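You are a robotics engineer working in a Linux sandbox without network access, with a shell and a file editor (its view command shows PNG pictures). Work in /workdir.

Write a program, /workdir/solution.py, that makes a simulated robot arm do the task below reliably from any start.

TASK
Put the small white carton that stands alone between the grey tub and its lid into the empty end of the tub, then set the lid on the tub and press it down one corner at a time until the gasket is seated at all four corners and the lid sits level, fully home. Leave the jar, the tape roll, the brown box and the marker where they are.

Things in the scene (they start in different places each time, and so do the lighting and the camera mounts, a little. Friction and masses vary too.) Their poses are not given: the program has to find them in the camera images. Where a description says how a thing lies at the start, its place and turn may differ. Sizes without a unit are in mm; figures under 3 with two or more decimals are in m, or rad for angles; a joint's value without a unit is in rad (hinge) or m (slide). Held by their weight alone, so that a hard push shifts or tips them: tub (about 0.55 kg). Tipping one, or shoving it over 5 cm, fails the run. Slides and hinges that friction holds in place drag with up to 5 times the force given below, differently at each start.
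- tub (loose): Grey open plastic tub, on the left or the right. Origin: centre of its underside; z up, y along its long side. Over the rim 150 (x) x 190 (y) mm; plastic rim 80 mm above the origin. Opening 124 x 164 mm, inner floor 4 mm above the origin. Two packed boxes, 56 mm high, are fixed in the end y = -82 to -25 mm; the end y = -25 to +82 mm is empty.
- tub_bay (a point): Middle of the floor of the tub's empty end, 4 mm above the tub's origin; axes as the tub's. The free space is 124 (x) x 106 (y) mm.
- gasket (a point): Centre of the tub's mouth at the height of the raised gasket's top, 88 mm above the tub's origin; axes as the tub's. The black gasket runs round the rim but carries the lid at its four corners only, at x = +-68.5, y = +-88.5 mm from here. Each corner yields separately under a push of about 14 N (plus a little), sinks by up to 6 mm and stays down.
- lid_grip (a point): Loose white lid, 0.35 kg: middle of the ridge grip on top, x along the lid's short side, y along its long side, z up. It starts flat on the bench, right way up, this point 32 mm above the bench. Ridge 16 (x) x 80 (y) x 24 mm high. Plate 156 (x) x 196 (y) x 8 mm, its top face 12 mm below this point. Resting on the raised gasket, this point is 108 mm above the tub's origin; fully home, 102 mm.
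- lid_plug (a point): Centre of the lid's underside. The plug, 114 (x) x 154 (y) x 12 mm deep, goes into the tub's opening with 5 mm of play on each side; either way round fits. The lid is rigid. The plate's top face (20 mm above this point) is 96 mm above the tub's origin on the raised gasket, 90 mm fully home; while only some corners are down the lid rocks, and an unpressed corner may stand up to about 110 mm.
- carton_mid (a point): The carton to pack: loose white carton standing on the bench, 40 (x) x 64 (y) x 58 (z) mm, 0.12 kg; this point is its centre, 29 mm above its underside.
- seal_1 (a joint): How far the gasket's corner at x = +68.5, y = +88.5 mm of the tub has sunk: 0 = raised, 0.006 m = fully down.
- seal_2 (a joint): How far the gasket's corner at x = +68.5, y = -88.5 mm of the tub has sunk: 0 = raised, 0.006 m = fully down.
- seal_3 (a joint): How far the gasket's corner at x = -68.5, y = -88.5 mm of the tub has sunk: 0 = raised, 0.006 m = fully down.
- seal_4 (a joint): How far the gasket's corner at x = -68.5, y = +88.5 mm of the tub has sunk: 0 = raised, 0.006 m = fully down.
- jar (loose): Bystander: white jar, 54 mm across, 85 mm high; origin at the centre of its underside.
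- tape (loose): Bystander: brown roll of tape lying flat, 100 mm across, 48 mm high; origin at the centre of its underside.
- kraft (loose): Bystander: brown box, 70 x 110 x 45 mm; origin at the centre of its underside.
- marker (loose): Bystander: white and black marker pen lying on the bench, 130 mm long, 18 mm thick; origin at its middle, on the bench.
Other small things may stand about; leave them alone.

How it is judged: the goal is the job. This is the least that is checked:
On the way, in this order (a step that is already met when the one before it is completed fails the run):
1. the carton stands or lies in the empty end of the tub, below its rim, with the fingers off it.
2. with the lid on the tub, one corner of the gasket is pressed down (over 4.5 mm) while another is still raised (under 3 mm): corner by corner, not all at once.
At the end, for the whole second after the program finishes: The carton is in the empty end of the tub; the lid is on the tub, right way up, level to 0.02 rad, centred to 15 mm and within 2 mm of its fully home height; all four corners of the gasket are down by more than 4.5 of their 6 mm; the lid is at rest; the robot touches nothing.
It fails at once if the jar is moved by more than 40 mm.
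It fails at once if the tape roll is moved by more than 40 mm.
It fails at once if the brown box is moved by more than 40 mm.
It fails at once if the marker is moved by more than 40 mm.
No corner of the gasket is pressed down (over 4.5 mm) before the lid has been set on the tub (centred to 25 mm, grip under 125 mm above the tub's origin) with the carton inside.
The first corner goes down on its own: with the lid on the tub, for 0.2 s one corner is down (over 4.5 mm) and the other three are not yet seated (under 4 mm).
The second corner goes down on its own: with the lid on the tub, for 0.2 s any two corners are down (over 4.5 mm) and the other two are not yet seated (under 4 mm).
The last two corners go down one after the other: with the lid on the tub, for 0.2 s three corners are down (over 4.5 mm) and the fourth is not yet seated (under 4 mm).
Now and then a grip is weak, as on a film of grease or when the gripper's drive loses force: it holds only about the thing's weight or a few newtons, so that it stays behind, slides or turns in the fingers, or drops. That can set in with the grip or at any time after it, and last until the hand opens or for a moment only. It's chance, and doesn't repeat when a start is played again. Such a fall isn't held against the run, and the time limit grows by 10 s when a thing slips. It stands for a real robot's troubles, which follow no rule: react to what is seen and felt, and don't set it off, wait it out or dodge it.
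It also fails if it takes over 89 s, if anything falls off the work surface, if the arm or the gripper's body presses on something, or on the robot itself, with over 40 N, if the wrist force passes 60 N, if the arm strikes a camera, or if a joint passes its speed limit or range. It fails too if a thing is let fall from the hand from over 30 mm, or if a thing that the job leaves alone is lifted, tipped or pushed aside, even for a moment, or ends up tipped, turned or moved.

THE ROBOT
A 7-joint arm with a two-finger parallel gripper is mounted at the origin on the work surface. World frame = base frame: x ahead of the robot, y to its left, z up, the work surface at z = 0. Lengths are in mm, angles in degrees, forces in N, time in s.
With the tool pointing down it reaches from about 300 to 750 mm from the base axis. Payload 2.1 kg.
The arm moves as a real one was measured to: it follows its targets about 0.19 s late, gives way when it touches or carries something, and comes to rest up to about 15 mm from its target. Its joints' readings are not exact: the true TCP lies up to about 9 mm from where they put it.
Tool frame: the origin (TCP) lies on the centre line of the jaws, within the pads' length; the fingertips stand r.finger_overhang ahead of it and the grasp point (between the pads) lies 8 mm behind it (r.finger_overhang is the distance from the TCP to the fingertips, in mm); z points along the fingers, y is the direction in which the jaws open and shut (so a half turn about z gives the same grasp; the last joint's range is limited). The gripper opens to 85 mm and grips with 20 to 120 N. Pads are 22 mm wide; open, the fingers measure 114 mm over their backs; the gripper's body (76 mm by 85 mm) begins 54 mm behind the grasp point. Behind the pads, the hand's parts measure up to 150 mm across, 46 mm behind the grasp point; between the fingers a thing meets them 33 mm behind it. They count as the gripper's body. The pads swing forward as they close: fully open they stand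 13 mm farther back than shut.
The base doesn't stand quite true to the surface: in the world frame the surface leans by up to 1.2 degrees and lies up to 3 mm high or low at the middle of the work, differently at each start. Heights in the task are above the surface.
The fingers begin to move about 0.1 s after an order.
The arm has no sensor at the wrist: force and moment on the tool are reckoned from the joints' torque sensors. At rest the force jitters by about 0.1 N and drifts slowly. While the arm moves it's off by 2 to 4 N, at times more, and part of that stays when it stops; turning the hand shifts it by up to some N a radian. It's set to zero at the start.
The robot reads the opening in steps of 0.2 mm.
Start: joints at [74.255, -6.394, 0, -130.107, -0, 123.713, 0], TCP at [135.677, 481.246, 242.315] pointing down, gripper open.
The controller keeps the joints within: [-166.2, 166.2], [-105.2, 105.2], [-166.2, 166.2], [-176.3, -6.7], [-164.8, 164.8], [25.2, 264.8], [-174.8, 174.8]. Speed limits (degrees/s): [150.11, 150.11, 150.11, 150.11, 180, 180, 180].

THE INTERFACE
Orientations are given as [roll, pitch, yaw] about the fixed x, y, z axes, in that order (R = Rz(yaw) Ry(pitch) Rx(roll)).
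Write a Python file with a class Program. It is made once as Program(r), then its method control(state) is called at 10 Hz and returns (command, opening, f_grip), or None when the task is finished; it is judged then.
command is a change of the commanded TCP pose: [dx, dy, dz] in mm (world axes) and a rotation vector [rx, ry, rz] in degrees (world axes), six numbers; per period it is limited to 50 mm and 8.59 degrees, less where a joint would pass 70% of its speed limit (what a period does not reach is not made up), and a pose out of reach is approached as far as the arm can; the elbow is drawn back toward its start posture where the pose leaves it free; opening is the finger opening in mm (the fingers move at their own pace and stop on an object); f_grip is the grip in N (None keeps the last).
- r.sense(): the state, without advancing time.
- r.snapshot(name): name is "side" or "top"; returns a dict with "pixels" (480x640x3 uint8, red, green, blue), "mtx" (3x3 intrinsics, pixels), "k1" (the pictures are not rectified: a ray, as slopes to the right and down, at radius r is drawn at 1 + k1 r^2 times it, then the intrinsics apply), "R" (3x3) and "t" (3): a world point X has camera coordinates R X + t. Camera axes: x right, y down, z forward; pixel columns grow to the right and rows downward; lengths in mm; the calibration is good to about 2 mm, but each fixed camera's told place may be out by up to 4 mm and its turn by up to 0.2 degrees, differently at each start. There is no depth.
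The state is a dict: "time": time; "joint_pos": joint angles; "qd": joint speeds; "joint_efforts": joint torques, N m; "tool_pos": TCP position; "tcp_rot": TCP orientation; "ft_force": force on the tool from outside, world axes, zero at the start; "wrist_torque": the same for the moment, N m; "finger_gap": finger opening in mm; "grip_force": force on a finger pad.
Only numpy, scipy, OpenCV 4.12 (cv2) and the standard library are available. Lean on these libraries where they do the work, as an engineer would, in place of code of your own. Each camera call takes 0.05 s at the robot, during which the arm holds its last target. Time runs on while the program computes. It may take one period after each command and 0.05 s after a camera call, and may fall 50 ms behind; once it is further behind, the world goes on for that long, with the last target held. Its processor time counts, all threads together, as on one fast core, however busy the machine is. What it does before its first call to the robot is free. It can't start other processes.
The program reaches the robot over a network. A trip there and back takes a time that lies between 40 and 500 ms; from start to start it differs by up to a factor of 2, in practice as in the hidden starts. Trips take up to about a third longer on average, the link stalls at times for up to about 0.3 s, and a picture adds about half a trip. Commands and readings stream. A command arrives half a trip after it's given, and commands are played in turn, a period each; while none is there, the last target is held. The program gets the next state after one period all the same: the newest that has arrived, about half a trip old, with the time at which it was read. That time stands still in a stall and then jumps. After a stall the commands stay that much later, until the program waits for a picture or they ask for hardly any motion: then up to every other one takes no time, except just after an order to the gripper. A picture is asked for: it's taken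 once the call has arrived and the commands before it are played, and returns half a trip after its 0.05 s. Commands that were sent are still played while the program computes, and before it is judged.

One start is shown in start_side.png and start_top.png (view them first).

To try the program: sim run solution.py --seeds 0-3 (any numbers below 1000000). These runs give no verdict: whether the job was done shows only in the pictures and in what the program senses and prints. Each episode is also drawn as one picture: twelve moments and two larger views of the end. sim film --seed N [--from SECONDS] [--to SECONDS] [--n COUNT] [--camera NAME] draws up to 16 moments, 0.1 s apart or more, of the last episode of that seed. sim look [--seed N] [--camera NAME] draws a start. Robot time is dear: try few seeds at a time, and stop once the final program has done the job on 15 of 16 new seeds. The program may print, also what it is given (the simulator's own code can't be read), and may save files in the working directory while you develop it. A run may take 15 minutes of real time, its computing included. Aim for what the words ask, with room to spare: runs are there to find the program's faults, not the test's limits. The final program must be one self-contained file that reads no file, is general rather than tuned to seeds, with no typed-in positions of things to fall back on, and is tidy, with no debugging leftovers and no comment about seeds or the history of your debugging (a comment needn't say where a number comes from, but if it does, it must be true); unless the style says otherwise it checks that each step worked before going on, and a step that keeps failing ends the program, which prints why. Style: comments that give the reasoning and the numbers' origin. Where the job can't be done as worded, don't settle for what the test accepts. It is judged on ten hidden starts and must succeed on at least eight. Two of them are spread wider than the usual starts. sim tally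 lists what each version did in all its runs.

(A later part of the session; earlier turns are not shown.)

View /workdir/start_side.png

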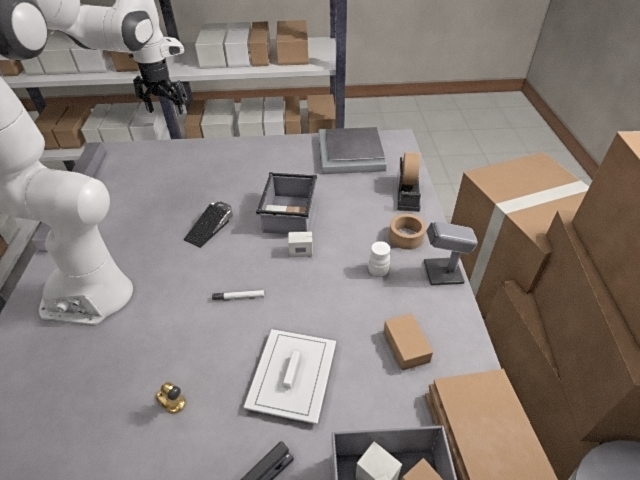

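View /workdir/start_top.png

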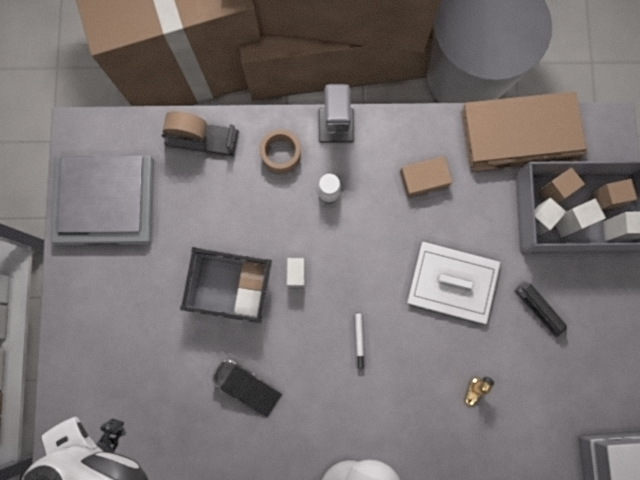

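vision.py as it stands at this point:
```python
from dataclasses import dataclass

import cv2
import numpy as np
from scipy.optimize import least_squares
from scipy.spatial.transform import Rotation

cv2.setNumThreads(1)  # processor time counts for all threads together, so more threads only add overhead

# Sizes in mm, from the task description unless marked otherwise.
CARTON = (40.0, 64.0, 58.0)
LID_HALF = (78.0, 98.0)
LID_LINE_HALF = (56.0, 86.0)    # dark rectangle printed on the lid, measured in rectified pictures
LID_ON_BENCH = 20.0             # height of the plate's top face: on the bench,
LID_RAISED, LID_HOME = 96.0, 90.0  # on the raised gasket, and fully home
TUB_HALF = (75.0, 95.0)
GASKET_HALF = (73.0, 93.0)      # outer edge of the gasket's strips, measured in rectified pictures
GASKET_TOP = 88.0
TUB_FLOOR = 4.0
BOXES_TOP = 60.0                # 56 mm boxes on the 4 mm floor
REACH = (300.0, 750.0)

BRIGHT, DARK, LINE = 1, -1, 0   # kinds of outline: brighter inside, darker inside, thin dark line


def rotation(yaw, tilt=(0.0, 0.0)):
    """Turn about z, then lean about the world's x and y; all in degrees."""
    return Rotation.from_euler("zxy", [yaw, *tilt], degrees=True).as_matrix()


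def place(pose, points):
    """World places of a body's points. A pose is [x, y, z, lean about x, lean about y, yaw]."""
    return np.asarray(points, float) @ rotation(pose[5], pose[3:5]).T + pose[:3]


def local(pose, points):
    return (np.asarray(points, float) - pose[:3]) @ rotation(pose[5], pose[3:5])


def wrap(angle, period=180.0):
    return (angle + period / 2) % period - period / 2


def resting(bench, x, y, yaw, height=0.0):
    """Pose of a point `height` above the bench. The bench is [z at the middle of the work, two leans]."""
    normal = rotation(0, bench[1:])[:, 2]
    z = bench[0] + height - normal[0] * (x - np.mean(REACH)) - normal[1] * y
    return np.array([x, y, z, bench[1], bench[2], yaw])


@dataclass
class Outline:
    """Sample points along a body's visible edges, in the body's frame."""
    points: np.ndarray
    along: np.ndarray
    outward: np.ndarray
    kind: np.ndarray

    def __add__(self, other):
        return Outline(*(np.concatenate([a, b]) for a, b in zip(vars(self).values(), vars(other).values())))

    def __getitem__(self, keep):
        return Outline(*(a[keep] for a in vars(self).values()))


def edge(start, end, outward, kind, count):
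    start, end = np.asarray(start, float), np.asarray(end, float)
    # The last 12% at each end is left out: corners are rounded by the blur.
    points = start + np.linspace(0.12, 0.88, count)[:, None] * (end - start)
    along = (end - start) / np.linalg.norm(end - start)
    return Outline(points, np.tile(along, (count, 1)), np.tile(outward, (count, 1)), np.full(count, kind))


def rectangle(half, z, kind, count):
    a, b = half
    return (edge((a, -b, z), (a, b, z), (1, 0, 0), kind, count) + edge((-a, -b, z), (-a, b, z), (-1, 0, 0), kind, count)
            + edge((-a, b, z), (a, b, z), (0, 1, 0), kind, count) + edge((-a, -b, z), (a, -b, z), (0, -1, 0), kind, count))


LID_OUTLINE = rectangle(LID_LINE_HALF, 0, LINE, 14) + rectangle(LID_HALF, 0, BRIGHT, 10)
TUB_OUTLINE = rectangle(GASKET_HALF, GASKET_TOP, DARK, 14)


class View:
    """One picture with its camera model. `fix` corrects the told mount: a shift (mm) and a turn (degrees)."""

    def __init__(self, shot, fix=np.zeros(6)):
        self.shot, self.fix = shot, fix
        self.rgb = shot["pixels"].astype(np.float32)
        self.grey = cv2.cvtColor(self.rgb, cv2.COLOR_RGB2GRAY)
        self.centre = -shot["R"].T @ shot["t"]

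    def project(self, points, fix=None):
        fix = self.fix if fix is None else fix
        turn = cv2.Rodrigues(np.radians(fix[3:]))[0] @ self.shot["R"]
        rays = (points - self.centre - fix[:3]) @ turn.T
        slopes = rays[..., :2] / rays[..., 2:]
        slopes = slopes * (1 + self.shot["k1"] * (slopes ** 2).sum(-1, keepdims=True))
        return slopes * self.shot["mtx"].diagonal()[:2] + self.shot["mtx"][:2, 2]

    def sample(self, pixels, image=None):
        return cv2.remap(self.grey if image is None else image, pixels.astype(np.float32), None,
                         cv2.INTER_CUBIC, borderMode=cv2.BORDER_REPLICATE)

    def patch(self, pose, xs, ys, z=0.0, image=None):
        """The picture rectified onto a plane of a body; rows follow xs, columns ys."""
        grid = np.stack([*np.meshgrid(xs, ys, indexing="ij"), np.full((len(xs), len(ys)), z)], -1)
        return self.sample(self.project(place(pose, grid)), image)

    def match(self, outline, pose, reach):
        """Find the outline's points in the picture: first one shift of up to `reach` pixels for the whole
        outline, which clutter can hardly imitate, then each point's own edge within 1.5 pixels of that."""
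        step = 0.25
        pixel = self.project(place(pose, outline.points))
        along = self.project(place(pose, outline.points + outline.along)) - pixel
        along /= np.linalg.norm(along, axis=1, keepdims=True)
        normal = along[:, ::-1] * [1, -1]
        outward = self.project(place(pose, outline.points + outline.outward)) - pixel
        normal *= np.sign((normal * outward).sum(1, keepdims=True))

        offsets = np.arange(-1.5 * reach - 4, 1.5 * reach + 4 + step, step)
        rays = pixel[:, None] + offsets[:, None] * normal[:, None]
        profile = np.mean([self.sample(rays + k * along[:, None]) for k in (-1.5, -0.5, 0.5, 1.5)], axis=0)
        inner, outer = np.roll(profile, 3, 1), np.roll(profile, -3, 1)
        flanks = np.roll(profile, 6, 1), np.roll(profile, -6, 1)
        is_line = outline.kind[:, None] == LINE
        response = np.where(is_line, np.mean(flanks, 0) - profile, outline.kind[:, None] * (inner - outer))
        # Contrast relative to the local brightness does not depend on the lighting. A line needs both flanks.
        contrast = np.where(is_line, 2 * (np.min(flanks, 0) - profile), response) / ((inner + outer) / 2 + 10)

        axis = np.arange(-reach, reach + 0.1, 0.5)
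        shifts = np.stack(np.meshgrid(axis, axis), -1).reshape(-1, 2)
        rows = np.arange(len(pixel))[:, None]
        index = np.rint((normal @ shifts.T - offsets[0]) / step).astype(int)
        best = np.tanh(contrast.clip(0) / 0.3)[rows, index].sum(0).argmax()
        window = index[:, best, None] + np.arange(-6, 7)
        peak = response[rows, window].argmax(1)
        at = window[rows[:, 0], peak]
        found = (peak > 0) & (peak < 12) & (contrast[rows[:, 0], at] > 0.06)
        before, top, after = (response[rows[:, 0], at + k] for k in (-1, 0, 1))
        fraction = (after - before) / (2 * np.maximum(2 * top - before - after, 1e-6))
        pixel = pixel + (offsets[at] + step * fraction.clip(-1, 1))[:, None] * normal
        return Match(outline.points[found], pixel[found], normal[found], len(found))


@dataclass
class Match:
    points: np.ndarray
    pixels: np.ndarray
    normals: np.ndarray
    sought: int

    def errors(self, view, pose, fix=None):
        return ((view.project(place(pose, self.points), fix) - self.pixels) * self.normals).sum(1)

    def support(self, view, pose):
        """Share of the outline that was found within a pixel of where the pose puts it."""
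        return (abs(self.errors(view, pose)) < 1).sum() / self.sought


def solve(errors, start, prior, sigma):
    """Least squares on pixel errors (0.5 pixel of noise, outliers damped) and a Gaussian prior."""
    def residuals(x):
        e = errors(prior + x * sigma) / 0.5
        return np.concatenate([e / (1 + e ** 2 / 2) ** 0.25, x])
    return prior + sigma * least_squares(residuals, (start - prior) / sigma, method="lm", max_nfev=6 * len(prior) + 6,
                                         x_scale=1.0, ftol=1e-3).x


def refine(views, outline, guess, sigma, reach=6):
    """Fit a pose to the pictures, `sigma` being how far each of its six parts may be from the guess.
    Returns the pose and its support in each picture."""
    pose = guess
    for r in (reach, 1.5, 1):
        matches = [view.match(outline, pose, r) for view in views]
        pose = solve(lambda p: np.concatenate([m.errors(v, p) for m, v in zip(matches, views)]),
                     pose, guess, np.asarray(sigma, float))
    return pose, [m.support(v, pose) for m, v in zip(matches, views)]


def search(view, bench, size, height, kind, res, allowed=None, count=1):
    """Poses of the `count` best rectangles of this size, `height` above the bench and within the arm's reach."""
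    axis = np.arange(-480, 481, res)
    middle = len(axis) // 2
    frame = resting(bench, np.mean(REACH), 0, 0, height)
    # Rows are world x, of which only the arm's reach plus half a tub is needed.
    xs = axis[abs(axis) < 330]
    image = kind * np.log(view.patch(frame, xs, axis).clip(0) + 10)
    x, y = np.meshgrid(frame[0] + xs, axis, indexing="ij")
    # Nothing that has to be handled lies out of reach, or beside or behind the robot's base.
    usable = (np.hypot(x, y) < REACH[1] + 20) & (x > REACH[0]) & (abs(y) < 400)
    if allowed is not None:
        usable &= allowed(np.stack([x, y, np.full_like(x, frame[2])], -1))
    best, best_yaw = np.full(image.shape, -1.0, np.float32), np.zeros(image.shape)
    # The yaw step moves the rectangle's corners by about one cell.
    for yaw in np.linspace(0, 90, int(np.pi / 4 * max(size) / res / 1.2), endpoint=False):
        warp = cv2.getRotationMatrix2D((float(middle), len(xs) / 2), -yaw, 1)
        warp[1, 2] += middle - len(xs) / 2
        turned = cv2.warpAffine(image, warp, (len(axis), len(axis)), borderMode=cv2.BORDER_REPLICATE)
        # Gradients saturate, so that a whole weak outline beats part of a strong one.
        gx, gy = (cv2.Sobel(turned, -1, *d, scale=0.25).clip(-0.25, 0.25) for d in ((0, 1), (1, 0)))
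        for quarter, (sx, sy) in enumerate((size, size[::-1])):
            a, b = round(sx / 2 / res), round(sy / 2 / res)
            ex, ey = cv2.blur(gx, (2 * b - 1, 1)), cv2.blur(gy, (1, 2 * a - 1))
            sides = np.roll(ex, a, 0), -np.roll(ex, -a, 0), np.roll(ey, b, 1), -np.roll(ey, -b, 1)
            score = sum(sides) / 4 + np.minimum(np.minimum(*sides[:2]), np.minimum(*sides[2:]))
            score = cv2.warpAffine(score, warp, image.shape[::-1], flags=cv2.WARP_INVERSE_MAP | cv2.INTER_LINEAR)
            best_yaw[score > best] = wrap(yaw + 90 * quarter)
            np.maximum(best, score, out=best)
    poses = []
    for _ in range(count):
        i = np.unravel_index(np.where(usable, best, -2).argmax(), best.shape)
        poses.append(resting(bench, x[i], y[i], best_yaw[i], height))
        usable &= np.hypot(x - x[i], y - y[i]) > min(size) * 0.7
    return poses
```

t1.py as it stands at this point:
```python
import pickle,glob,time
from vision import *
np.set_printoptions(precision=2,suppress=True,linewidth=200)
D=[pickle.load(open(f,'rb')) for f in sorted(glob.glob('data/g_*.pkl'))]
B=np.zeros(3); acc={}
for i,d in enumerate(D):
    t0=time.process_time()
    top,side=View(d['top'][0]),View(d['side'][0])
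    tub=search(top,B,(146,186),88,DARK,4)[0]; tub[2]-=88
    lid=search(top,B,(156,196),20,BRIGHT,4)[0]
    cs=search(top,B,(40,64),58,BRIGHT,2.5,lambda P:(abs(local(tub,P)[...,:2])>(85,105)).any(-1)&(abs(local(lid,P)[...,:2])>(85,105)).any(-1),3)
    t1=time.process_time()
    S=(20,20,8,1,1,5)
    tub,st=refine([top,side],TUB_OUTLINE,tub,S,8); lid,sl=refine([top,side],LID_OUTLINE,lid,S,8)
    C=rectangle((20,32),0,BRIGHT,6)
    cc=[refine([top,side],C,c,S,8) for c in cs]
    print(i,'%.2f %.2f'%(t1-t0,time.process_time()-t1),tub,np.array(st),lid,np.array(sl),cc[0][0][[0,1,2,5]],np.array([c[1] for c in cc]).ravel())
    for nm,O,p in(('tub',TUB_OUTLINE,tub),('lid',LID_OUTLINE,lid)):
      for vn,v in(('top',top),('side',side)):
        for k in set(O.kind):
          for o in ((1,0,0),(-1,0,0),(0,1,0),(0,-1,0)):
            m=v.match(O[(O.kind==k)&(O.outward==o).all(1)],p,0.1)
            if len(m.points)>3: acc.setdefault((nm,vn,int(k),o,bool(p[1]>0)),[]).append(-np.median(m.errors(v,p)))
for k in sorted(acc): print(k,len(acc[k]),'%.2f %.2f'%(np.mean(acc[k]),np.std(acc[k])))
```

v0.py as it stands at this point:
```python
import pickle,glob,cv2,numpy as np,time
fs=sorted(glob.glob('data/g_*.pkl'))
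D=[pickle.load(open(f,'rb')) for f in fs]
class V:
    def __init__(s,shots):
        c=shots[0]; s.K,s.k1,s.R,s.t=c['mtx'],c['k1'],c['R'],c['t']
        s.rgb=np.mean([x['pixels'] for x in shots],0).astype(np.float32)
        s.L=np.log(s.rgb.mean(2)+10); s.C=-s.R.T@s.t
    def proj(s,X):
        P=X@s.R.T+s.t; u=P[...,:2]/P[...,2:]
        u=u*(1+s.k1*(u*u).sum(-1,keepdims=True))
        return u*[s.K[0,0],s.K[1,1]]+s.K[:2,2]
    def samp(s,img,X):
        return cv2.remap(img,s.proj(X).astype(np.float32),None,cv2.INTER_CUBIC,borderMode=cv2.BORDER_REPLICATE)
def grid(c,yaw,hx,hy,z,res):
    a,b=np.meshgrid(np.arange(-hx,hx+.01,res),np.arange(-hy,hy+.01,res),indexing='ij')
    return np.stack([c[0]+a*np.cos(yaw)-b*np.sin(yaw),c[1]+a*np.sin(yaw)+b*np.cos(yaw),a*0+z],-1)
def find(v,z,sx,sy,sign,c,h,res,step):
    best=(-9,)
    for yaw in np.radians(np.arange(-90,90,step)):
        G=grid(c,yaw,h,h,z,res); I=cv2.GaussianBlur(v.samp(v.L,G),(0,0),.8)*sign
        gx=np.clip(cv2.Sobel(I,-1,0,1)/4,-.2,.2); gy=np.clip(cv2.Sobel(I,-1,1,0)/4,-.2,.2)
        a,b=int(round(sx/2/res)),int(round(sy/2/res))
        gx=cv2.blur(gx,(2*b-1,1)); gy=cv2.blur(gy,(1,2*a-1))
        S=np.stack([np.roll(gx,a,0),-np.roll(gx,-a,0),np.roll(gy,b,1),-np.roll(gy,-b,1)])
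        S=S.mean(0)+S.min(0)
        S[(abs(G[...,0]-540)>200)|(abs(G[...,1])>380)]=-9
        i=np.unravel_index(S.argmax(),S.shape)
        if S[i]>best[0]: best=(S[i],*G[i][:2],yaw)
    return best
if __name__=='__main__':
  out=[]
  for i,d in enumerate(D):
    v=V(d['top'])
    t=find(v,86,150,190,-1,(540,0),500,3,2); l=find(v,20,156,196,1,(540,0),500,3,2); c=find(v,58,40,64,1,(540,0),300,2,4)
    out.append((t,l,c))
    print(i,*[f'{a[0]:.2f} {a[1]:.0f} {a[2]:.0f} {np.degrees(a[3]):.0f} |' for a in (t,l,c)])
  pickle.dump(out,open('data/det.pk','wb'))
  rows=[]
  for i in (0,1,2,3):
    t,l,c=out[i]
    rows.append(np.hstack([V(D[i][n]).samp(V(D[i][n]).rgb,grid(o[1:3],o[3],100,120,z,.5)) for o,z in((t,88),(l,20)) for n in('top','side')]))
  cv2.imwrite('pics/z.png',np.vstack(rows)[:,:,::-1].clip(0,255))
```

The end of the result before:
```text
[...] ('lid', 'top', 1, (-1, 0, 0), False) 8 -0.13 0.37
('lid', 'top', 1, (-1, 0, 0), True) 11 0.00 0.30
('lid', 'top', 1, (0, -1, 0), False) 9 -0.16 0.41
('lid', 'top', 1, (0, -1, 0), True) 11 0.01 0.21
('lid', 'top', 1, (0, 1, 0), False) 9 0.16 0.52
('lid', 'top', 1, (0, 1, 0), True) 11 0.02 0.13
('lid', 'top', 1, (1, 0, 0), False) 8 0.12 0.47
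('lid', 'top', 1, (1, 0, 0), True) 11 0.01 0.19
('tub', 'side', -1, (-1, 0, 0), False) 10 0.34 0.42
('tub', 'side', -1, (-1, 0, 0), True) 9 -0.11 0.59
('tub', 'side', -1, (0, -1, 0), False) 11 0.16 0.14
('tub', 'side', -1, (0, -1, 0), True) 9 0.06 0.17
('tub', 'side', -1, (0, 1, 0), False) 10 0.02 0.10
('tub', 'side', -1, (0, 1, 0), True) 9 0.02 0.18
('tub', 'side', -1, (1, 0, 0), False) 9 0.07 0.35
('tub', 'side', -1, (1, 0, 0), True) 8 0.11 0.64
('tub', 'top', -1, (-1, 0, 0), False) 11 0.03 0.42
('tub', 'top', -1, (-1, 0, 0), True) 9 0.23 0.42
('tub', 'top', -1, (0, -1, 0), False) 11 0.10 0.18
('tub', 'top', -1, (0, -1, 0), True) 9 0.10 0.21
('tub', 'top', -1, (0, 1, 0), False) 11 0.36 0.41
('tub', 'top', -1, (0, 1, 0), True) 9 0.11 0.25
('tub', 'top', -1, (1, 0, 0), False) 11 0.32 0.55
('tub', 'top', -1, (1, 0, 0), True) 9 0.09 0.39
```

```bash
cd /workdir; python3 - <<'E'
s=open('vision.py').read()
s=s.replace('''    kind: np.ndarray

''','''    kind: np.ndarray
    skirt: np.ndarray  # depth of the like-coloured face below the edge, seen when it faces the camera

''')
s=s.replace("def edge(start, end, outward, kind, count):","def edge(start, end, outward, kind, count, skirt=0.0):")
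s=s.replace("np.tile(outward, (count, 1)), np.full(count, kind))","np.tile(outward, (count, 1)), np.full(count, kind),\n                   np.full(count, skirt))")
a=s.index("def rectangle"); b=s.index("class View")
s=s[:a]+'''def rectangle(half, z, *style):
    a, b = half
    return (edge((a, -b, z), (a, b, z), (1, 0, 0), *style) + edge((-a, -b, z), (-a, b, z), (-1, 0, 0), *style)
            + edge((-a, b, z), (a, b, z), (0, 1, 0), *style) + edge((-a, -b, z), (a, -b, z), (0, -1, 0), *style))


# The lid's frame is on the plate's top face, the carton's on its top face, the tub's at its origin.
LID_OUTLINE = rectangle(LID_LINE_HALF, 0, LINE, 16) + rectangle(LID_HALF, 0, BRIGHT, 8, 8.0)
TUB_OUTLINE = rectangle(GASKET_HALF, GASKET_TOP, DARK, 14, 8.0)


def carton_outline(size):
    return rectangle((size[0] / 2, size[1] / 2), 0, BRIGHT, 6)


'''+s[b:]
s=s.replace('''        step = 0.25
''','''        step = 0.25
        # A black skirt carries the silhouette down with it; a white one is shaded in part, so is unreliable.
        skirted = ((local(pose, self.centre) - outline.points) * outline.outward).sum(1) > 0
        skirted &= outline.skirt > 0
        outline = replace(outline, points=outline.points - np.outer(skirted * outline.skirt, (0, 0, 1)))
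        outline = outline[~(skirted & (outline.kind == BRIGHT))]
''')
s=s.replace("import dataclass","import dataclass, replace").replace("(56.0, 86.0)","(56.0, 86.4)")
s+='''

def survey(views, bodies):
    """Fit the bench, both cameras' mount errors and the bodies on the bench together, so that the two cameras
    agree afterwards. `bodies` is a list of (outline, height, pose). Returns the bench and the poses."""
    matches = []
    for outline, _, pose in bodies:
        own = [refine([view], outline, pose, (15, 15, 0.1, 0.5, 0.5, 4), 8)[0] for view in views]
        matches.append([view.match(outline, p, 1) for view, p in zip(views, own)])

    def unpack(x):
        poses = [resting(x[:3], *xy_yaw, body[1]) for xy_yaw, body in zip(x[15:].reshape(-1, 3), bodies)]
        return x[:3], x[3:15].reshape(2, 6), poses

    def errors(x):
        _, fixes, poses = unpack(x)
        return np.concatenate([m.errors(view, pose, fix) for pose, pair in zip(poses, matches)
                               for m, view, fix in zip(pair, views, fixes)])

    # Spreads are about 60% of the stated limits: bench 3 mm and 1.2 degrees, cameras 4 mm and 0.2 degrees.
    sigma = np.concatenate([[1.8, 0.6, 0.6], np.tile([2.4] * 3 + [0.12] * 3, 2), np.tile([30, 30, 10], len(bodies))])
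    prior = np.concatenate([np.zeros(15)] + [pose[[0, 1, 5]] for _, _, pose in bodies])
    bench, fixes, poses = unpack(solve(errors, prior, prior, sigma))
    for view, fix in zip(views, fixes):
        view.fix = fix
    return bench, poses
'''
open('vision.py','w').write(s)
s=open('t1.py').read()
a=s.index("    S=(20"); b=s.index("    for nm,O")
s=s[:a]+'''    C=carton_outline(CARTON)
    tub[2]=0
    B2,(tub,lid,c)=survey([top,side],[(TUB_OUTLINE,0,tub),(LID_OUTLINE,20,lid),(C,58,cs[0])])
    print(i,'%.2f'%(time.process_time()-t1),B2,top.fix,side.fix,tub[:3],np.array([v.match(O,p,1).support(v,p) for O,p in((TUB_OUTLINE,tub),(LID_OUTLINE,lid),(C,c)) for v in(top,side)]))
'''+s[b:]
open('t1.py','w').write(s)
E
python3 t1.py
```

```text
0 0.28 [-1.39  0.12  0.73] [ 0.65 -0.81  1.72 -0.06 -0.14 -0.03] [-0.68  0.89  0.75 -0.13  0.06  0.05] [ 465.95 -285.87   -1.22] [0.98 1.   1.   1.   0.92 1.  ]
Traceback (most recent call last):
  File "/workdir/t1.py", line 21, in <module>
    m=v.match(O[(O.kind==k)&(O.outward==o).all(1)],p,0.1)
  File "/workdir/vision.py", line 135, in match
    profile = np.mean([self.sample(rays + k * along[:, None]) for k in (-1.5, -0.5, 0.5, 1.5)], axis=0)
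                       ~~~~~~~~~~~^^^^^^^^^^^^^^^^^^^^^^^^^^^
  File "/workdir/vision.py", line 109, in sample
    return cv2.remap(self.grey if image is None else image, pixels.astype(np.float32), None,
           ~~~~~~~~~^^^^^^^^^^^^^^^^^^^^^^^^^^^^^^^^^^^^^^^^^^^^^^^^^^^^^^^^^^^^^^^^^^^^^^^^
cv2.error: OpenCV(4.12.0) /io/opencv/modules/imgproc/src/imgwarp.cpp:1703: error: (-215:Assertion failed) !_map1.empty() in function 'remap'
```

```bash
cd /workdir; sed -i 's/for k in set(O.kind):/for k in set(O.kind)-{1}:/' t1.py; python3 t1.py
```

```text
0 0.27 [-1.39  0.12  0.73] [ 0.65 -0.81  1.72 -0.06 -0.14 -0.03] [-0.68  0.89  0.75 -0.13  0.06  0.05] [ 465.95 -285.87   -1.22] [0.98 1.   1.   1.   0.92 1.  ]
1 0.27 [1.49 0.68 0.08] [-0.64  0.92 -1.88  0.07 -0.09  0.01] [ 0.7  -0.86 -0.78 -0.07 -0.04  0.02] [477.29 296.16   5.09] [1.   0.89 1.   1.   1.   1.  ]
2 0.22 [-2.7   0.19 -0.84] [-0.22  2.06  1.72 -0.01  0.02 -0.04] [ 0.13 -2.13  3.08 -0.12  0.06  0.  ] [ 520.28 -245.55   -3.59] [1.   1.   1.   1.   1.   0.96]
3 0.31 [-1.89  1.18  0.37] [ 0.25  0.98  3.25 -0.05 -0.02  0.13] [-0.26 -1.04  0.11 -0.02 -0.08 -0.07] [ 575.7  -220.41   -6.75] [0.98 0.98 1.   1.   1.   1.  ]
4 0.28 [-1.08  0.54 -0.29] [-0.63  1.    1.09  0.02  0.02  0.03] [ 0.61 -1.04  0.83 -0.02 -0.03 -0.04] [566.63 171.13   0.75] [1.   0.96 1.   1.   1.   1.  ]
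5 0.22 [ 0.44 -0.35  0.41] [ 0.46  0.45  0.51 -0.03  0.02  0.05] [-0.5  -0.48 -1.29  0.03 -0.02 -0.01] [549.37 149.48  -0.66] [0.98 1.   1.   1.   1.   1.  ]
6 0.28 [-0.58  1.06 -0.6 ] [-0.16  0.49  0.12  0.02  0.05  0.05] [ 0.13 -0.58  0.92  0.04 -0.04 -0.04] [ 489.87 -242.53   -5.43] [1.   0.93 1.   0.97 1.   0.88]
7 0.29 [ 0.97 -0.03  0.64] [ 0.56  1.55 -0.75 -0.02  0.04 -0.13] [-0.59 -1.61 -0.97  0.04  0.1   0.12] [512.69 220.33   0.99] [1.   1.   1.   1.   0.96 1.  ]
8 0.27 [-1.84 -0.47  0.37] [-0.43 -0.72  3.3  -0.01 -0.01  0.05] [ 0.44  0.74 -0.02 -0.01 -0.06 -0.04] [521.92 297.12  -4.27] [0.98 1.   1.   1.   1.   0.92]
9 0.34 [-1.34 -0.04  0.74] [-1.57  1.24  1.21  0.1   0.05  0.07] [ 1.65 -1.29  1.17 -0.04 -0.15 -0.03] [ 574.07 -127.48   -1.87] [1.   1.   1.   1.   0.92 1.  ]
10 0.32 [1.45 0.47 0.9 ] [ 0.25  0.98 -0.42  0.    0.02  0.05] [-0.27 -0.99 -2.16  0.08 -0.06  0.01] [530.   240.24   3.34] [1.   1.   1.   1.   0.92 1.  ]
11 0.31 [-0.92 -0.24 -0.77] [-0.42  0.65  1.18  0.06  0.05  0.22] [ 0.42 -0.65  0.45 -0.03 -0.18 -0.15] [ 505.23 -274.49   -0.04] [1. 1. 1. 1. 1. 1.]
12 0.35 [-0.68 -0.35 -0.07] [ 1.2  -0.14  1.72 -0.08 -0.   -0.02] [-1.27  0.12 -0.51  0.02  0.07  0.02] [495.46 261.9   -2.3 ] [1. 1. 1. 1. 1. 1.]
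13 0.29 [-0.07  0.37  0.67] [-0.76  0.11 -0.14  0.07  0.01  0.04] [ 0.83 -0.14  0.26  0.   -0.11  0.01] [ 560.88 -201.48   -1.78] [1.   0.96 1.   1.   0.96 1.  ]
14 0.26 [-0.95 -0.28 -0.76] [ 0.14 -0.92 -0.8  -0.01  0.   -0.02] [-0.2   0.95  2.48 -0.06  0.05 -0.02] [ 580.58 -166.93    0.6 ] [0.98 1.   1.   1.   1.   0.83]
15 0.33 [-2.22  0.69 -0.07] [-0.15  0.44  1.9   0.01 -0.04 -0.07] [ 0.13 -0.45  2.04 -0.08  0.05  0.06] [568.81 197.82   0.21] [0.96 1.   1.   1.   1.   1.  ]
16 0.26 [-0.32  0.64 -0.23] [ 0.78 -0.39  0.93 -0.06 -0.12  0.05] [-0.83  0.46 -0.36 -0.08  0.03 -0.04] [543.08 239.36   2.41] [1. 1. 1. 1. 1. 1.]
17 0.24 [-0.1  -0.24  0.1 ] [ 0.66  1.13 -0.21 -0.02  0.08  0.1 ] [-0.71 -1.19  0.38  0.   -0.05 -0.06] [ 494.04 -199.1     0.81] [1.   1.   1.   1.   0.92 1.  ]
18 0.30 [-1.41  0.65 -0.57] [0.07 1.31 2.08 0.01 0.08 0.02] [-0.12 -1.41  0.43  0.05 -0.02 -0.01] [ 479.27 -153.59   -3.61] [0.98 1.   1.   0.92 0.79 1.  ]
19 0.31 [-1.72  0.81 -0.39] [-0.74 -1.27  2.38 -0.01 -0.03 -0.02] [ 0.68  1.28  0.68  0.02  0.01 -0.03] [ 600.54 -204.15   -4.11] [0.96 1.   1.   1.   1.   1.  ]
('lid', 'side', 0, (-1, 0, 0), False) 9 0.03 0.05
('lid', 'side', 0, (-1, 0, 0), True) 11 0.04 0.09
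('lid', 'side', 0, (0, -1, 0), False) 9 0.04 0.03
('lid', 'side', 0, (0, -1, 0), True) 11 -0.07 0.11
('lid', 'side', 0, (0, 1, 0), False) 9 0.11 0.02
('lid', 'side', 0, (0, 1, 0), True) 11 0.04 0.06
('lid', 'side', 0, (1, 0, 0), False) 9 0.03 0.05
('lid', 'side', 0, (1, 0, 0), True) 11 0.01 0.07
('lid', 'top', 0, (-1, 0, 0), False) 9 -0.00 0.02
('lid', 'top', 0, (-1, 0, 0), True) 11 -0.01 0.03
('lid', 'top', 0, (0, -1, 0), False) 9 0.07 0.04
('lid', 'top', 0, (0, -1, 0), True) 11 0.07 0.04
('lid', 'top', 0, (0, 1, 0), False) 9 0.06 0.06
('lid', 'top', 0, (0, 1, 0), True) 11 0.09 0.03
('lid', 'top', 0, (1, 0, 0), False) 9 0.02 0.05
('lid', 'top', 0, (1, 0, 0), True) 11 0.04 0.04
('tub', 'side', -1, (-1, 0, 0), False) 11 0.06 0.10
('tub', 'side', -1, (-1, 0, 0), True) 9 -0.08 0.14
('tub', 'side', -1, (0, -1, 0), False) 11 -0.21 0.15
('tub', 'side', -1, (0, -1, 0), True) 9 -0.46 0.17
('tub', 'side', -1, (0, 1, 0), False) 11 -0.25 0.10
('tub', 'side', -1, (0, 1, 0), True) 9 -0.24 0.11
('tub', 'side', -1, (1, 0, 0), False) 11 0.08 0.15
('tub', 'side', -1, (1, 0, 0), True) 9 -0.14 0.20
('tub', 'top', -1, (-1, 0, 0), False) 11 -0.03 0.15
('tub', 'top', -1, (-1, 0, 0), True) 9 0.06 0.19
('tub', 'top', -1, (0, -1, 0), False) 11 -0.09 0.13
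('tub', 'top', -1, (0, -1, 0), True) 9 0.13 0.15
('tub', 'top', -1, (0, 1, 0), False) 11 -0.12 0.25
('tub', 'top', -1, (0, 1, 0), True) 9 -0.00 0.09
('tub', 'top', -1, (1, 0, 0), False) 11 -0.03 0.09
('tub', 'top', -1, (1, 0, 0), True) 9 0.05 0.15
```

```bash
cd /workdir; sed -i 's/(56.0, 86.4)/(56.0, 86.5)/; s/rectangle(GASKET_HALF, GASKET_TOP, DARK, 14, 8.0)/rectangle(GASKET_HALF, GASKET_TOP - 1, DARK, 14, 5.0)/' vision.py
cat > arm.py <<'E'


class Failed(Exception):
    """A step that cannot be completed; the text says why."""


class Dropped(Exception):
    """The fingers have shut on nothing while they should hold something."""


class Arm:
    """Motion primitives. Each is a generator that yields one command per period.

    Places are those of the `tip`, the point between the shut fingertips, in the cameras' frame."""

    def __init__(self, overhang, state):
        self.overhang, self.state = overhang, state
        self.offset = np.zeros(3)       # joints' reading minus cameras' frame, learned on the way
        self.level = np.zeros(2)        # lean of the bench, to which the hand is kept square
        self.opening, self.grip = 85.0, 40.0
        self.held = None                # width of the thing in the hand
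        self.sent_pos, self.sent_rot = np.array(state["tool_pos"], float), self.rot
        self.goal, self.yaw = self.tip, state["tcp_rot"][2]
        self.trim, self.turn_trim = np.zeros(3), np.zeros(3)

    @property
    def rot(self):
        return Rotation.from_euler("xyz", self.state["tcp_rot"], degrees=True)

    @property
    def tip(self):
        return self.state["tool_pos"] + self.rot.apply((0, 0, self.overhang)) - self.offset

    @property
    def force(self):
        return np.array(self.state["ft_force"])

    @property
    def goal_rot(self):
        return Rotation.from_matrix(rotation(self.yaw, self.level) @ np.diag([1, -1, -1]))

    @property
    def turn_error(self):
        return (self.goal_rot * self.rot.inv()).as_rotvec(degrees=True)

    def learn(self, true_tip):
        """Take note of where the tip really is, without moving the arm."""
        change = self.tip - true_tip
        self.offset = self.offset + change
        self.goal = self.goal - change

    def step(self, correct=(0, 0, 0)):
        """One period. Joint friction leaves the arm some mm and about a degree off its target, so the error on
        the `correct` axes is integrated; with 0.4 s of lag a gain of 0.25 a period is well damped."""
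        if any(correct):
            self.trim += (0.25 * (self.goal - self.tip) * correct).clip(-1.5, 1.5)
            self.turn_trim += (0.2 * self.turn_error).clip(-0.25, 0.25)
        rot = Rotation.from_rotvec(self.turn_trim, degrees=True) * self.goal_rot
        pos = self.goal + self.offset + self.trim - rot.apply((0, 0, self.overhang))
        command = np.concatenate([pos - self.sent_pos, (rot * self.sent_rot.inv()).as_rotvec(degrees=True)])
        self.sent_pos, self.sent_rot = pos, rot
        yield command, self.opening, self.grip
        if self.held and self.state["finger_gap"] < self.held / 2:
            self.held = None
            raise Dropped

    def wait(self, periods, correct=(0, 0, 0)):
        for _ in range(periods):
            yield from self.step(correct)

    def move(self, goal, yaw=None, speed=330.0):
        """Straight line, eased in and out. The peaks (1.5 x the mean) keep the joints under 70% of their speed."""
        start, start_yaw = self.goal, self.yaw
        way, turn = np.asarray(goal, float) - start, 0 if yaw is None else yaw - start_yaw
        swing = np.degrees(np.arctan2(goal[1], goal[0]) - np.arctan2(start[1], start[0]))
        length = np.linalg.norm(way)
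        seconds = max(length / speed, np.sqrt(length / 350), abs(turn) / 52, abs(turn - swing) / 70, 0.1)
        for u in np.linspace(0, 1, int(np.ceil(seconds * 10)) + 1)[1:]:
            u = 3 * u ** 2 - 2 * u ** 3
            self.goal, self.yaw = start + u * way, start_yaw + u * turn
            yield from self.step()

    def settle(self, tolerance=1.5, lag=4):
        yield from self.wait(lag)
        for _ in range(20):
            if np.linalg.norm((self.goal - self.tip) * (1, 1, 0.3)) < tolerance and abs(self.turn_error).max() < 0.8:
                return
            yield from self.step((1, 1, 0.5))

    def rise(self, z, speed=330.0):
        yield from self.move((*self.goal[:2], z), speed=speed)

    def lower(self, z, speed=30.0, limit=6.0):
        """Go straight down until something is felt (True) or the tip reaches z (False). The limit is above
        the 2 to 4 N by which the force is off in motion."""
        zero = self.force[2]
        while self.tip[2] > z and self.goal[2] > z - 25:
            if self.force[2] - zero > limit:
                return True
            self.goal = self.goal - (0, 0, speed / 10)
            yield from self.step((1, 1, 0))
        return self.tip[2] > z

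    def unload(self):
        """Take back the travel that was commanded beyond a contact."""
        self.goal = np.array([*self.goal[:2], self.tip[2]])

    def fingers(self, opening, grip=None):
        self.opening, self.grip, self.held = opening, grip or self.grip, None
        yield from self.wait(3)
        for _ in range(15):
            gap = self.state["finger_gap"]
            if abs(gap - opening) < 2 or self.state["grip_force"] > 5 and opening < gap:
                break
            yield from self.step()

    def nearest_yaw(self, yaw, at):
        """Of the two hand yaws that give one grasp, the nearer that leaves the last joint well within range."""
        azimuth = np.degrees(np.arctan2(at[1], at[0]))
        options = [y for y in wrap(yaw) + np.array([-180, 0, 180]) if abs(y - azimuth) < 150]
        return min(options, key=lambda y: abs(y - self.yaw))
E
cat > task0.py <<'E'


class Program:
    def __init__(self, r):
        self.r = r
        self.arm = None
        self.fix = {"top": np.zeros(6), "side": np.zeros(6)}

    def control(self, state):
        if self.arm is None:
            self.arm = Arm(self.r.finger_overhang, state)
            self.job = self.run()
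        self.arm.state = state
        return next(self.job, None)

    def look(self, name):
        return View(self.r.snapshot(name), self.fix[name])

    def say(self,*a): print('%.1f'%self.arm.state['time'],*a)

    def run(self):
        np.set_printoptions(precision=1,suppress=True)
        arm=self.arm
        top,side=self.look('top'),self.look('side')
        B=np.zeros(3)
        tub=search(top,B,(146,186),88,DARK,4)[0]; tub[2]-=88
        lid=search(top,B,(156,196),20,BRIGHT,4)[0]
        cs=search(top,B,(40,64),58,BRIGHT,2.5,lambda P:(abs(local(tub,P)[...,:2])>(85,105)).any(-1)&(abs(local(lid,P)[...,:2])>(85,105)).any(-1),3)
        B,(tub,lid,c)=survey([top,side],[(TUB_OUTLINE,0,tub),(LID_OUTLINE,20,lid),(carton_outline(CARTON),58,cs[0])])
        self.fix={'top':top.fix,'side':side.fix}; arm.level=B[1:]
        self.tub=tub
        self.say(B,tub,lid,c)
        arm.opening=0
        yield from arm.move(c[:3]+(0,0,70),arm.nearest_yaw(c[5]+90,c))
        yield from arm.rise(c[2]+22)
        yield from arm.settle()
        hit=yield from arm.lower(c[2]-15)
        self.say('carton touch',hit,arm.tip-c[:3])
        arm.learn(np.r_[arm.tip[:2],c[2]]); arm.unload()
        self.look('side')
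        yield from arm.rise(c[2]+10)
        yield from arm.fingers(66)
        yield from arm.settle(lag=0)
        hit=yield from arm.lower(c[2]-14,40)
        yield from arm.wait(3,(1,1,0))
        yield from arm.fingers(0,60)
        depth=c[2]-arm.tip[2]
        self.say('grip',hit,depth,arm.state['finger_gap'],arm.state['grip_force'])
        bay=place(tub,(0,28.5,4))
        yield from arm.rise(tub[2]+88+20+58-depth)
        yield from arm.move((*bay[:2],arm.goal[2]),arm.nearest_yaw(tub[5]+90,bay))
        yield from arm.settle()
        self.look('side')
        hit=yield from arm.lower(bay[2]+58-depth+35,70)
        hit=yield from arm.lower(bay[2]+58-depth-15)
        self.say('placed',hit,arm.tip[2]-(bay[2]+58-depth))
        arm.unload()
        yield from arm.fingers(52)
        yield from arm.rise(tub[2]+85)
        yield from arm.wait(2)
        arm.opening=0
        bx=place(tub,(0,-45,60))
        yield from arm.move(bx+(0,0,20))
        yield from arm.settle(3)
        hit=yield from arm.lower(bx[2]-15)
        self.say('boxes touch',hit,arm.tip-bx)
        arm.learn(np.r_[arm.tip[:2],bx[2]]); arm.unload(); ztub=arm.offset[2]
        yield from arm.rise(140)
        arm.opening=50
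        yield from arm.move((*lid[:2],130),arm.nearest_yaw(lid[5]+90,lid))
        yield from arm.rise(lid[2]+35)
        self.look('top')
        yield from arm.settle()
        hit=yield from arm.lower(lid[2]-20)
        self.say('lid touch',hit,arm.tip-lid[:3])
        arm.learn(np.r_[arm.tip[:2],lid[2]-3.3]); arm.unload()
        yield from arm.rise(lid[2]+6)
        yield from arm.wait(2)
        yield from arm.fingers(0,80)
        depth=lid[2]-arm.tip[2]
        self.say('grip',depth,arm.state['finger_gap'],arm.state['grip_force'])
        arm.learn(arm.tip+(0,0,arm.offset[2]-ztub))
        yield from arm.rise(tub[2]+88+20+15-depth)
        yield from arm.move((*tub[:2],arm.goal[2]),arm.nearest_yaw(tub[5]+90,tub))
        yield from arm.settle()
        for k in range(3):
            v=self.look('side'); yield from arm.wait(1)
            g=np.r_[arm.tip+(0,0,depth),tub[3:5],arm.yaw-90]
            p,s=refine([v],LID_OUTLINE,g,(15,15,.3,2,2,4),8)
            e=p[:2]-place(tub,(0,0,96))[:2]
            self.say('lid in hand',p-g,s,e,wrap(p[5]-tub[5]))
            if abs(e).max()<1: break
            yield from arm.move(np.r_[arm.tip[:2]-e,arm.goal[2]],arm.yaw-wrap(p[5]-tub[5]))
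            yield from arm.settle(1)
        hit=yield from arm.lower(tub[2]+80-depth,25)
        self.say('lid down',hit,arm.tip[2]+depth-tub[2])
        arm.unload()
        yield from arm.fingers(45)
        yield from arm.rise(tub[2]+140)
        yield from arm.wait(3)
        arm.opening=0
        v=self.look('side')
        g=np.r_[place(tub,(0,0,96)),tub[3:]]
        p,s=refine([v],LID_OUTLINE,g,(15,15,.3,2,2,4),8)
        self.say('lid on tub',p-g,s)
        for sx,sy in((1,1),(1,-1),(-1,-1),(-1,1)):
            q=place(tub,(54*sx,72*sy,96))
            yield from arm.move(q+(0,0,30))
            yield from arm.settle(2)
            z=arm.force
            hit=yield from arm.lower(q[2]-20)
            self.say('corner',hit,arm.tip-q)
            for i in range(60):
                if (arm.force-z)[2]>38: break
                arm.goal=arm.goal-(0,0,1.5)
                yield from arm.step()
            yield from arm.wait(4)
            self.say('pressed',arm.tip-q,arm.force-z)
            self.look('side')
            yield from arm.rise(q[2]+30)
        yield from arm.move((400,0,250))
        yield from arm.wait(5)
        p,s=refine([self.look('top'),self.look('side')],LID_OUTLINE,g,(15,15,10,2,2,4),8)
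        self.say('end',p-g,s)
E
cat > dbg.py <<'E'


import pickle as _pk, time as _tm
_P=Program
class _R:
    def __init__(s,r,o): s.r=r; s.o=o; s.finger_overhang=r.finger_overhang
    def sense(s): return s.r.sense()
    def snapshot(s,n):
        x=s.r.snapshot(n); a=s.o.arm
        s.o._shots.append(dict(name=n,shot=x,t=a.state['time'],tip=a.tip,yaw=a.yaw,rot=a.state['tcp_rot'],offset=a.offset.copy(),fix=s.o.fix[n],gap=a.state['finger_gap'])); return x
class Program(_P):
    def __init__(s,r):
        s._shots=[]; s._log=[]; _P.__init__(s,_R(r,s))
    def control(s,st):
        try: c=_P.control(s,st)
        except Exception:
            import traceback; print(traceback.format_exc()); c=None
        a=s.arm
        s._log.append(np.r_[st['time'],a.goal,a.tip,a.trim,a.turn_error,st['ft_force'],st['finger_gap'],st['grip_force']])
        if c is None:
            f='data/r_%d.pk'%(_tm.time_ns()//1000%10**10); print('LOG',f,'t=%.1f'%st['time'])
            _pk.dump((np.array(s._log),s._shots,getattr(s,'tub',None)),open(f,'wb'))
        return c
E
cat vision.py arm.py task0.py dbg.py > dev.py; time sim run dev.py --seeds 0-2
```

```text
seed 0: ran (81.37 s, 0.39 s of it while the program computed)
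  peaks (forces smoothed over 0.04 s; joint_speed as a share of its limit): {'wrist_N': 43.3, 'joint_speed': 0.41}
  printed:
    0.0 [1.9 0.8 0.1] [477.2 296.1   6.1   0.8   0.1 -16.9] [ 509.7 -282.3   18.     0.8    0.1  -19.2] [588.6 105.8  61.3   0.8   0.1   1.7]
    6.9 carton touch True [-4.3 -0.7 -0.9]
    10.9 grip False 28.378690344943195 38.916 60.286020040512085
    17.4 placed True -1.0360276639037451
    21.3 boxes touch True [-5.  -1.  -4.5]
    28.2 lid touch True [ 2.1 -1.5  2.5]
    29.2 grip -3.9472617170848565 14.697 55.38928270339966
    34.5 lid in hand [-8.  -6.6 -0.  -0.4  1.1 -1.4] [np.float64(0.8375)] [-5.2 -6.2] -1.44035630284705
    37.4 lid in hand [-6.7 -6.2 -0.  -0.4  0.9 -0.1] [np.float64(0.8375)] [2.4 1.2] 1.320153662322852
    39.2 lid in hand [-6.9 -5.5 -0.  -0.7  1.2 -0.1] [np.float64(0.8125)] [-0.7  0.8] 0.06716763804780612
    40.8 lid down True 100.80275767737386
    42.0 lid on tub [-0.9  6.   0.  -0.2  0.1 -0.2] [np.float64(0.9125)]
    45.5 corner True [-0.7 -0.5  3.6]
    50.1 pressed [11.   5.2 -1.9] [-9.9 -7.9 41.1]
    54.7 corner True [-3.9 -1.4  4. ]
    59.4 pressed [10.6  2.9 -1.6] [-12.6  -5.4  40.8]
    63.3 corner True [-3.7 -1.8  4.6]
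    67.8 pressed [12.   7.2 -5.2] [-11.   -7.4  40.9]
    72.2 corner True [1.7 0.7 2.1]
    76.8 pressed [ 8.6  6.8 -4.6] [-11.1  -7.6  40.1]
    79.4 end [ 17.9  28.8 -46.5   1.7   6.1   0.3] [np.float64(0.175), np.float64(0.4)]
    LOG data/r_8196417563.pk t=79.4
seed 1: ran (74.05 s, 0.3 s of it while the program computed)
  peaks (forces smoothed over 0.04 s; joint_speed as a share of its limit): {'wrist_N': 42.53, 'joint_speed': 0.47}
  printed:
    0.0 [-0.5 -0.   0.9] [ 466.1 -287.6    0.6   -0.     0.9   15.3] [526.3 334.3  19.4  -0.    0.9 -22.8] [578.9 -98.5  56.7  -0.    0.9  -8.5]
    5.5 carton touch True [-1.   0.6  0.6]
    9.6 grip False 28.732937754038087 38.916 60.25705933570862
    15.5 placed True 4.706778698427421
    19.4 boxes touch True [ 0.5 -1.  -4.1]
    25.8 lid touch True [0.3 0.1 0.4]
    26.7 grip -4.367446508208921 14.076 81.19147181510925
    30.9 lid in hand [ 4.6 -2.7 -0.1 -1.5  0.7  0.1] [np.float64(0.725)] [ 3.8 -3.7] 0.06296905543305797
    32.9 lid in hand [ 5.4 -4.5 -0.1 -1.7  1.7  0.3] [np.float64(0.7625)] [-0.9 -0.4] 0.23036202306901998
    34.2 lid down True 110.96044855862468
    35.2 lid on tub [-4.6  5.9  0.  -0.5  1.7 -0.4] [np.float64(0.8068181818181818)]
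    38.6 corner True [ 1.2 -1.1  7.6]
    42.6 pressed [13.6 -3.4  5.1] [-9.6  4.7 39.8]
    47.0 corner True [0.8 0.3 4.8]
    51.7 pressed [ 9.8 -5.  -1.1] [-8.9  6.2 38.8]
    55.5 corner True [-4.   3.5  8.2]
    60.6 pressed [ 8.  -7.6 -1.1] [-8.9  5.4 40.7]
    65.7 corner True [ 0.6 -0.5  8.9]
    70.2 pressed [14.  -5.  -3.1] [-11.    7.7  41.2]
    72.3 end [ 27.5 -16.9  -2.6   0.4  -1.9   0.2] [np.float64(1.0), np.float64(1.0)]
    LOG data/r_8188989732.pk t=72.3
seed 2: ran (74.78 s, 0.24 s of it while the program computed)
  peaks (forces smoothed over 0.04 s; joint_speed as a share of its limit): {'wrist_N': 42.78, 'joint_speed': 0.53}
  printed:
    0.0 [-0.9  0.8 -0.4] [566.4 171.8   1.7   0.8  -0.4 -13.8] [ 589.6 -215.3   16.7    0.8   -0.4  -51.3] [539.4   8.9  57.3   0.8  -0.4  31.1]
    7.0 carton touch True [-1.5  0.8 -1.2]
    11.5 grip False 28.060557285910107 38.916 60.23571252822876
    16.7 placed True -0.7940654640952616
    20.9 boxes touch True [-3.9 -2.7 -4.5]
    27.0 lid touch True [-1.4  0.3  1. ]
    27.9 grip -4.29246077027457 14.697 54.12593722343445
    32.4 lid in hand [ -4.  -23.1  -0.1  -0.3  -1.6   0.7] [np.float64(0.7625)] [ -5.1 -23. ] 0.7015224992643851
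    35.4 lid in hand [ -5.8 -22.8  -0.1  -0.4  -0.5   0.2] [np.float64(0.8)] [-0.2  0.7] -0.5413348734195296
    36.5 lid down True 112.61074575653521
    37.6 lid on tub [-4.  25.9  0.1  3.9  0.9 -1.1] [np.float64(0.9375)]
    40.9 corner True [-1.4 -0.8  7.5]
    44.9 pressed [6.1 0.9 6.2] [-12.9  -4.3  39.4]
    49.6 corner True [-2.4  0.   3.8]
    53.9 pressed [ 6.5  1.2 -3.1] [-14.7  -3.3  40.2]
    58.4 corner True [-0.9 -0.6 -3. ]
    62.2 pressed [ 8.2 -0.7 -4. ] [-15.2  -4.2  40.1]
    66.5 corner True [-1.1 -1.7  7.9]
    70.6 pressed [4.7 2.9 4.8] [-12.7  -6.3  39.6]
    73.0 end [  9.7 -21.    4.6  -0.9   0.6  -1.5] [np.float64(0.4125), np.float64(0.6)]
    LOG data/r_8191545786.pk t=73.0
seed 0 drawn, picture: /workdir/pics/film_24_0.png
seed 1 drawn, picture: /workdir/pics/film_24_1.png
seed 2 drawn, picture: /workdir/pics/film_24_2.png
3 run

real	2m45.801s
user	0m0.049s
sys	0m0.015s
```

View /workdir/pics/film_24_2.png

```bash
cd /workdir; cat > show.py <<'E'
import sys,pickle
from vision import *
rows=[]
for f in sys.argv[1:]:
    L,S,tub=pickle.load(open(f,'rb')); ims=[]
    for s in S[2:]:
        if s['name']!='side': continue
        v=View(s['shot'],s['fix']); u=v.project(s['tip'][None])[0]; c=np.rint(u).astype(int)
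        im=cv2.getRectSubPix(s['shot']['pixels'],(95,95),(float(c[0]),float(c[1])))
        im=cv2.resize(im,None,fx=4,fy=4,interpolation=cv2.INTER_CUBIC)[:,:,::-1].copy()
        cv2.circle(im,tuple(np.rint((u-c+47.5)*4).astype(int)),2,(0,0,255),-1); cv2.putText(im,'%.1f'%s['t'],(5,20),0,.6,(0,255,255),2); ims.append(im)
    while len(ims)%5: ims.append(ims[0]*0)
    rows+=[np.hstack(ims[i:i+5]) for i in range(0,min(len(ims),10),5)]
cv2.imwrite('pics/z.png',np.vstack(rows))
E
cat > log.py <<'E'
import sys,pickle,numpy as np
np.set_printoptions(precision=1,suppress=True,linewidth=200)
L,S,tub=pickle.load(open(sys.argv[1],'rb'))
for l in L:
    if float(sys.argv[2])<=l[0]<=float(sys.argv[3]): print('%.1f'%l[0],l[1:4],l[4:7]-l[1:4],'z%.1f'%l[6],l[7:10],l[10:13],l[13:16],l[16:])
E
python3 show.py data/r_8196417563.pk data/r_8188989732.pk data/r_8191545786.pk; python3 log.py data/r_8196417563.pk 40 69
```

View /workdir/pics/z.png

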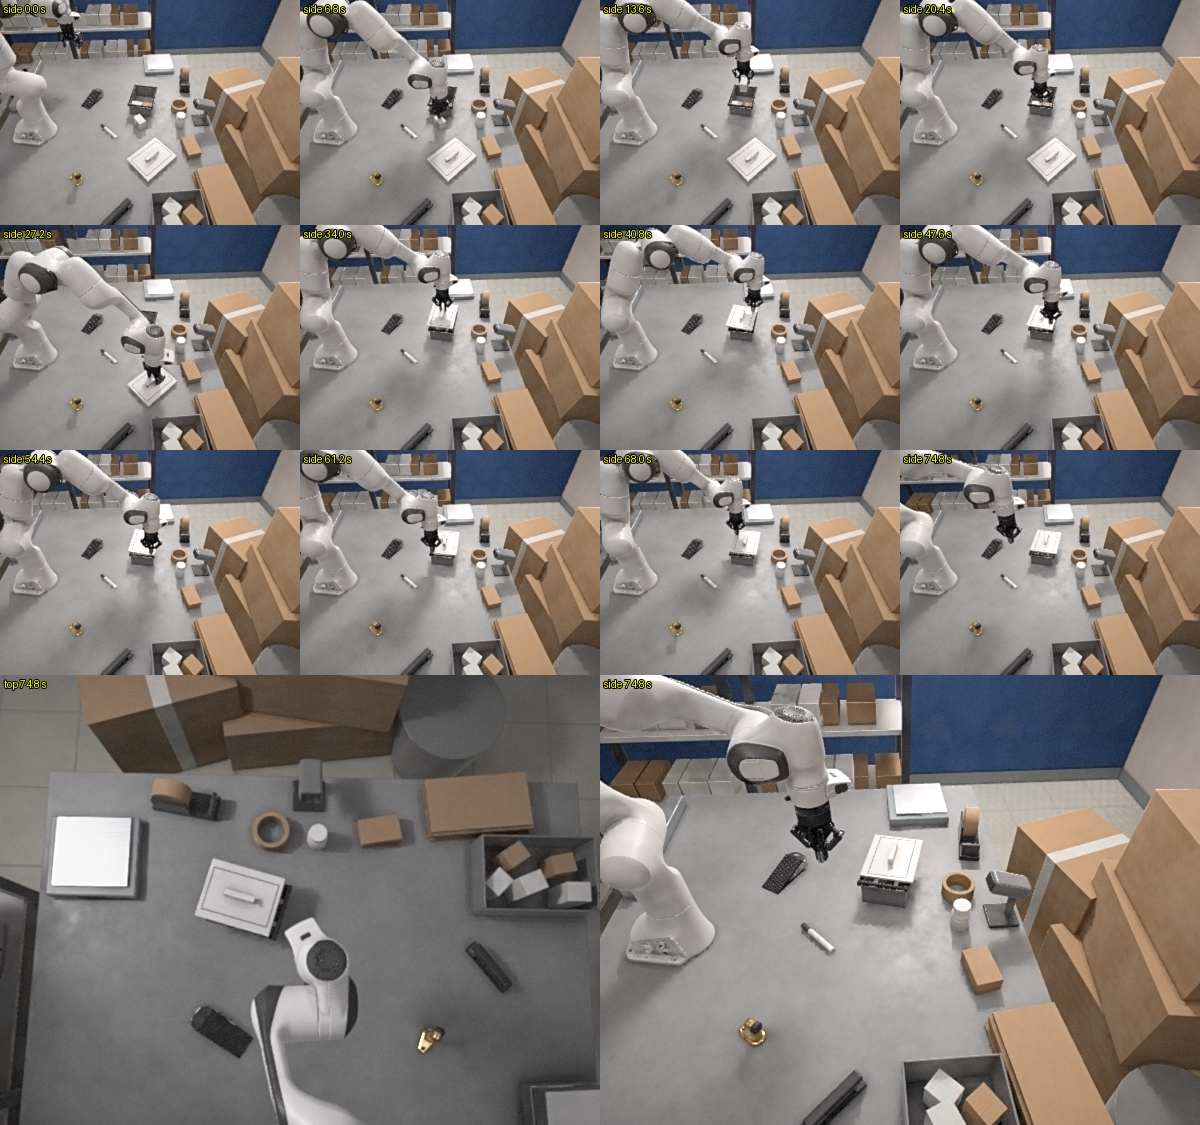

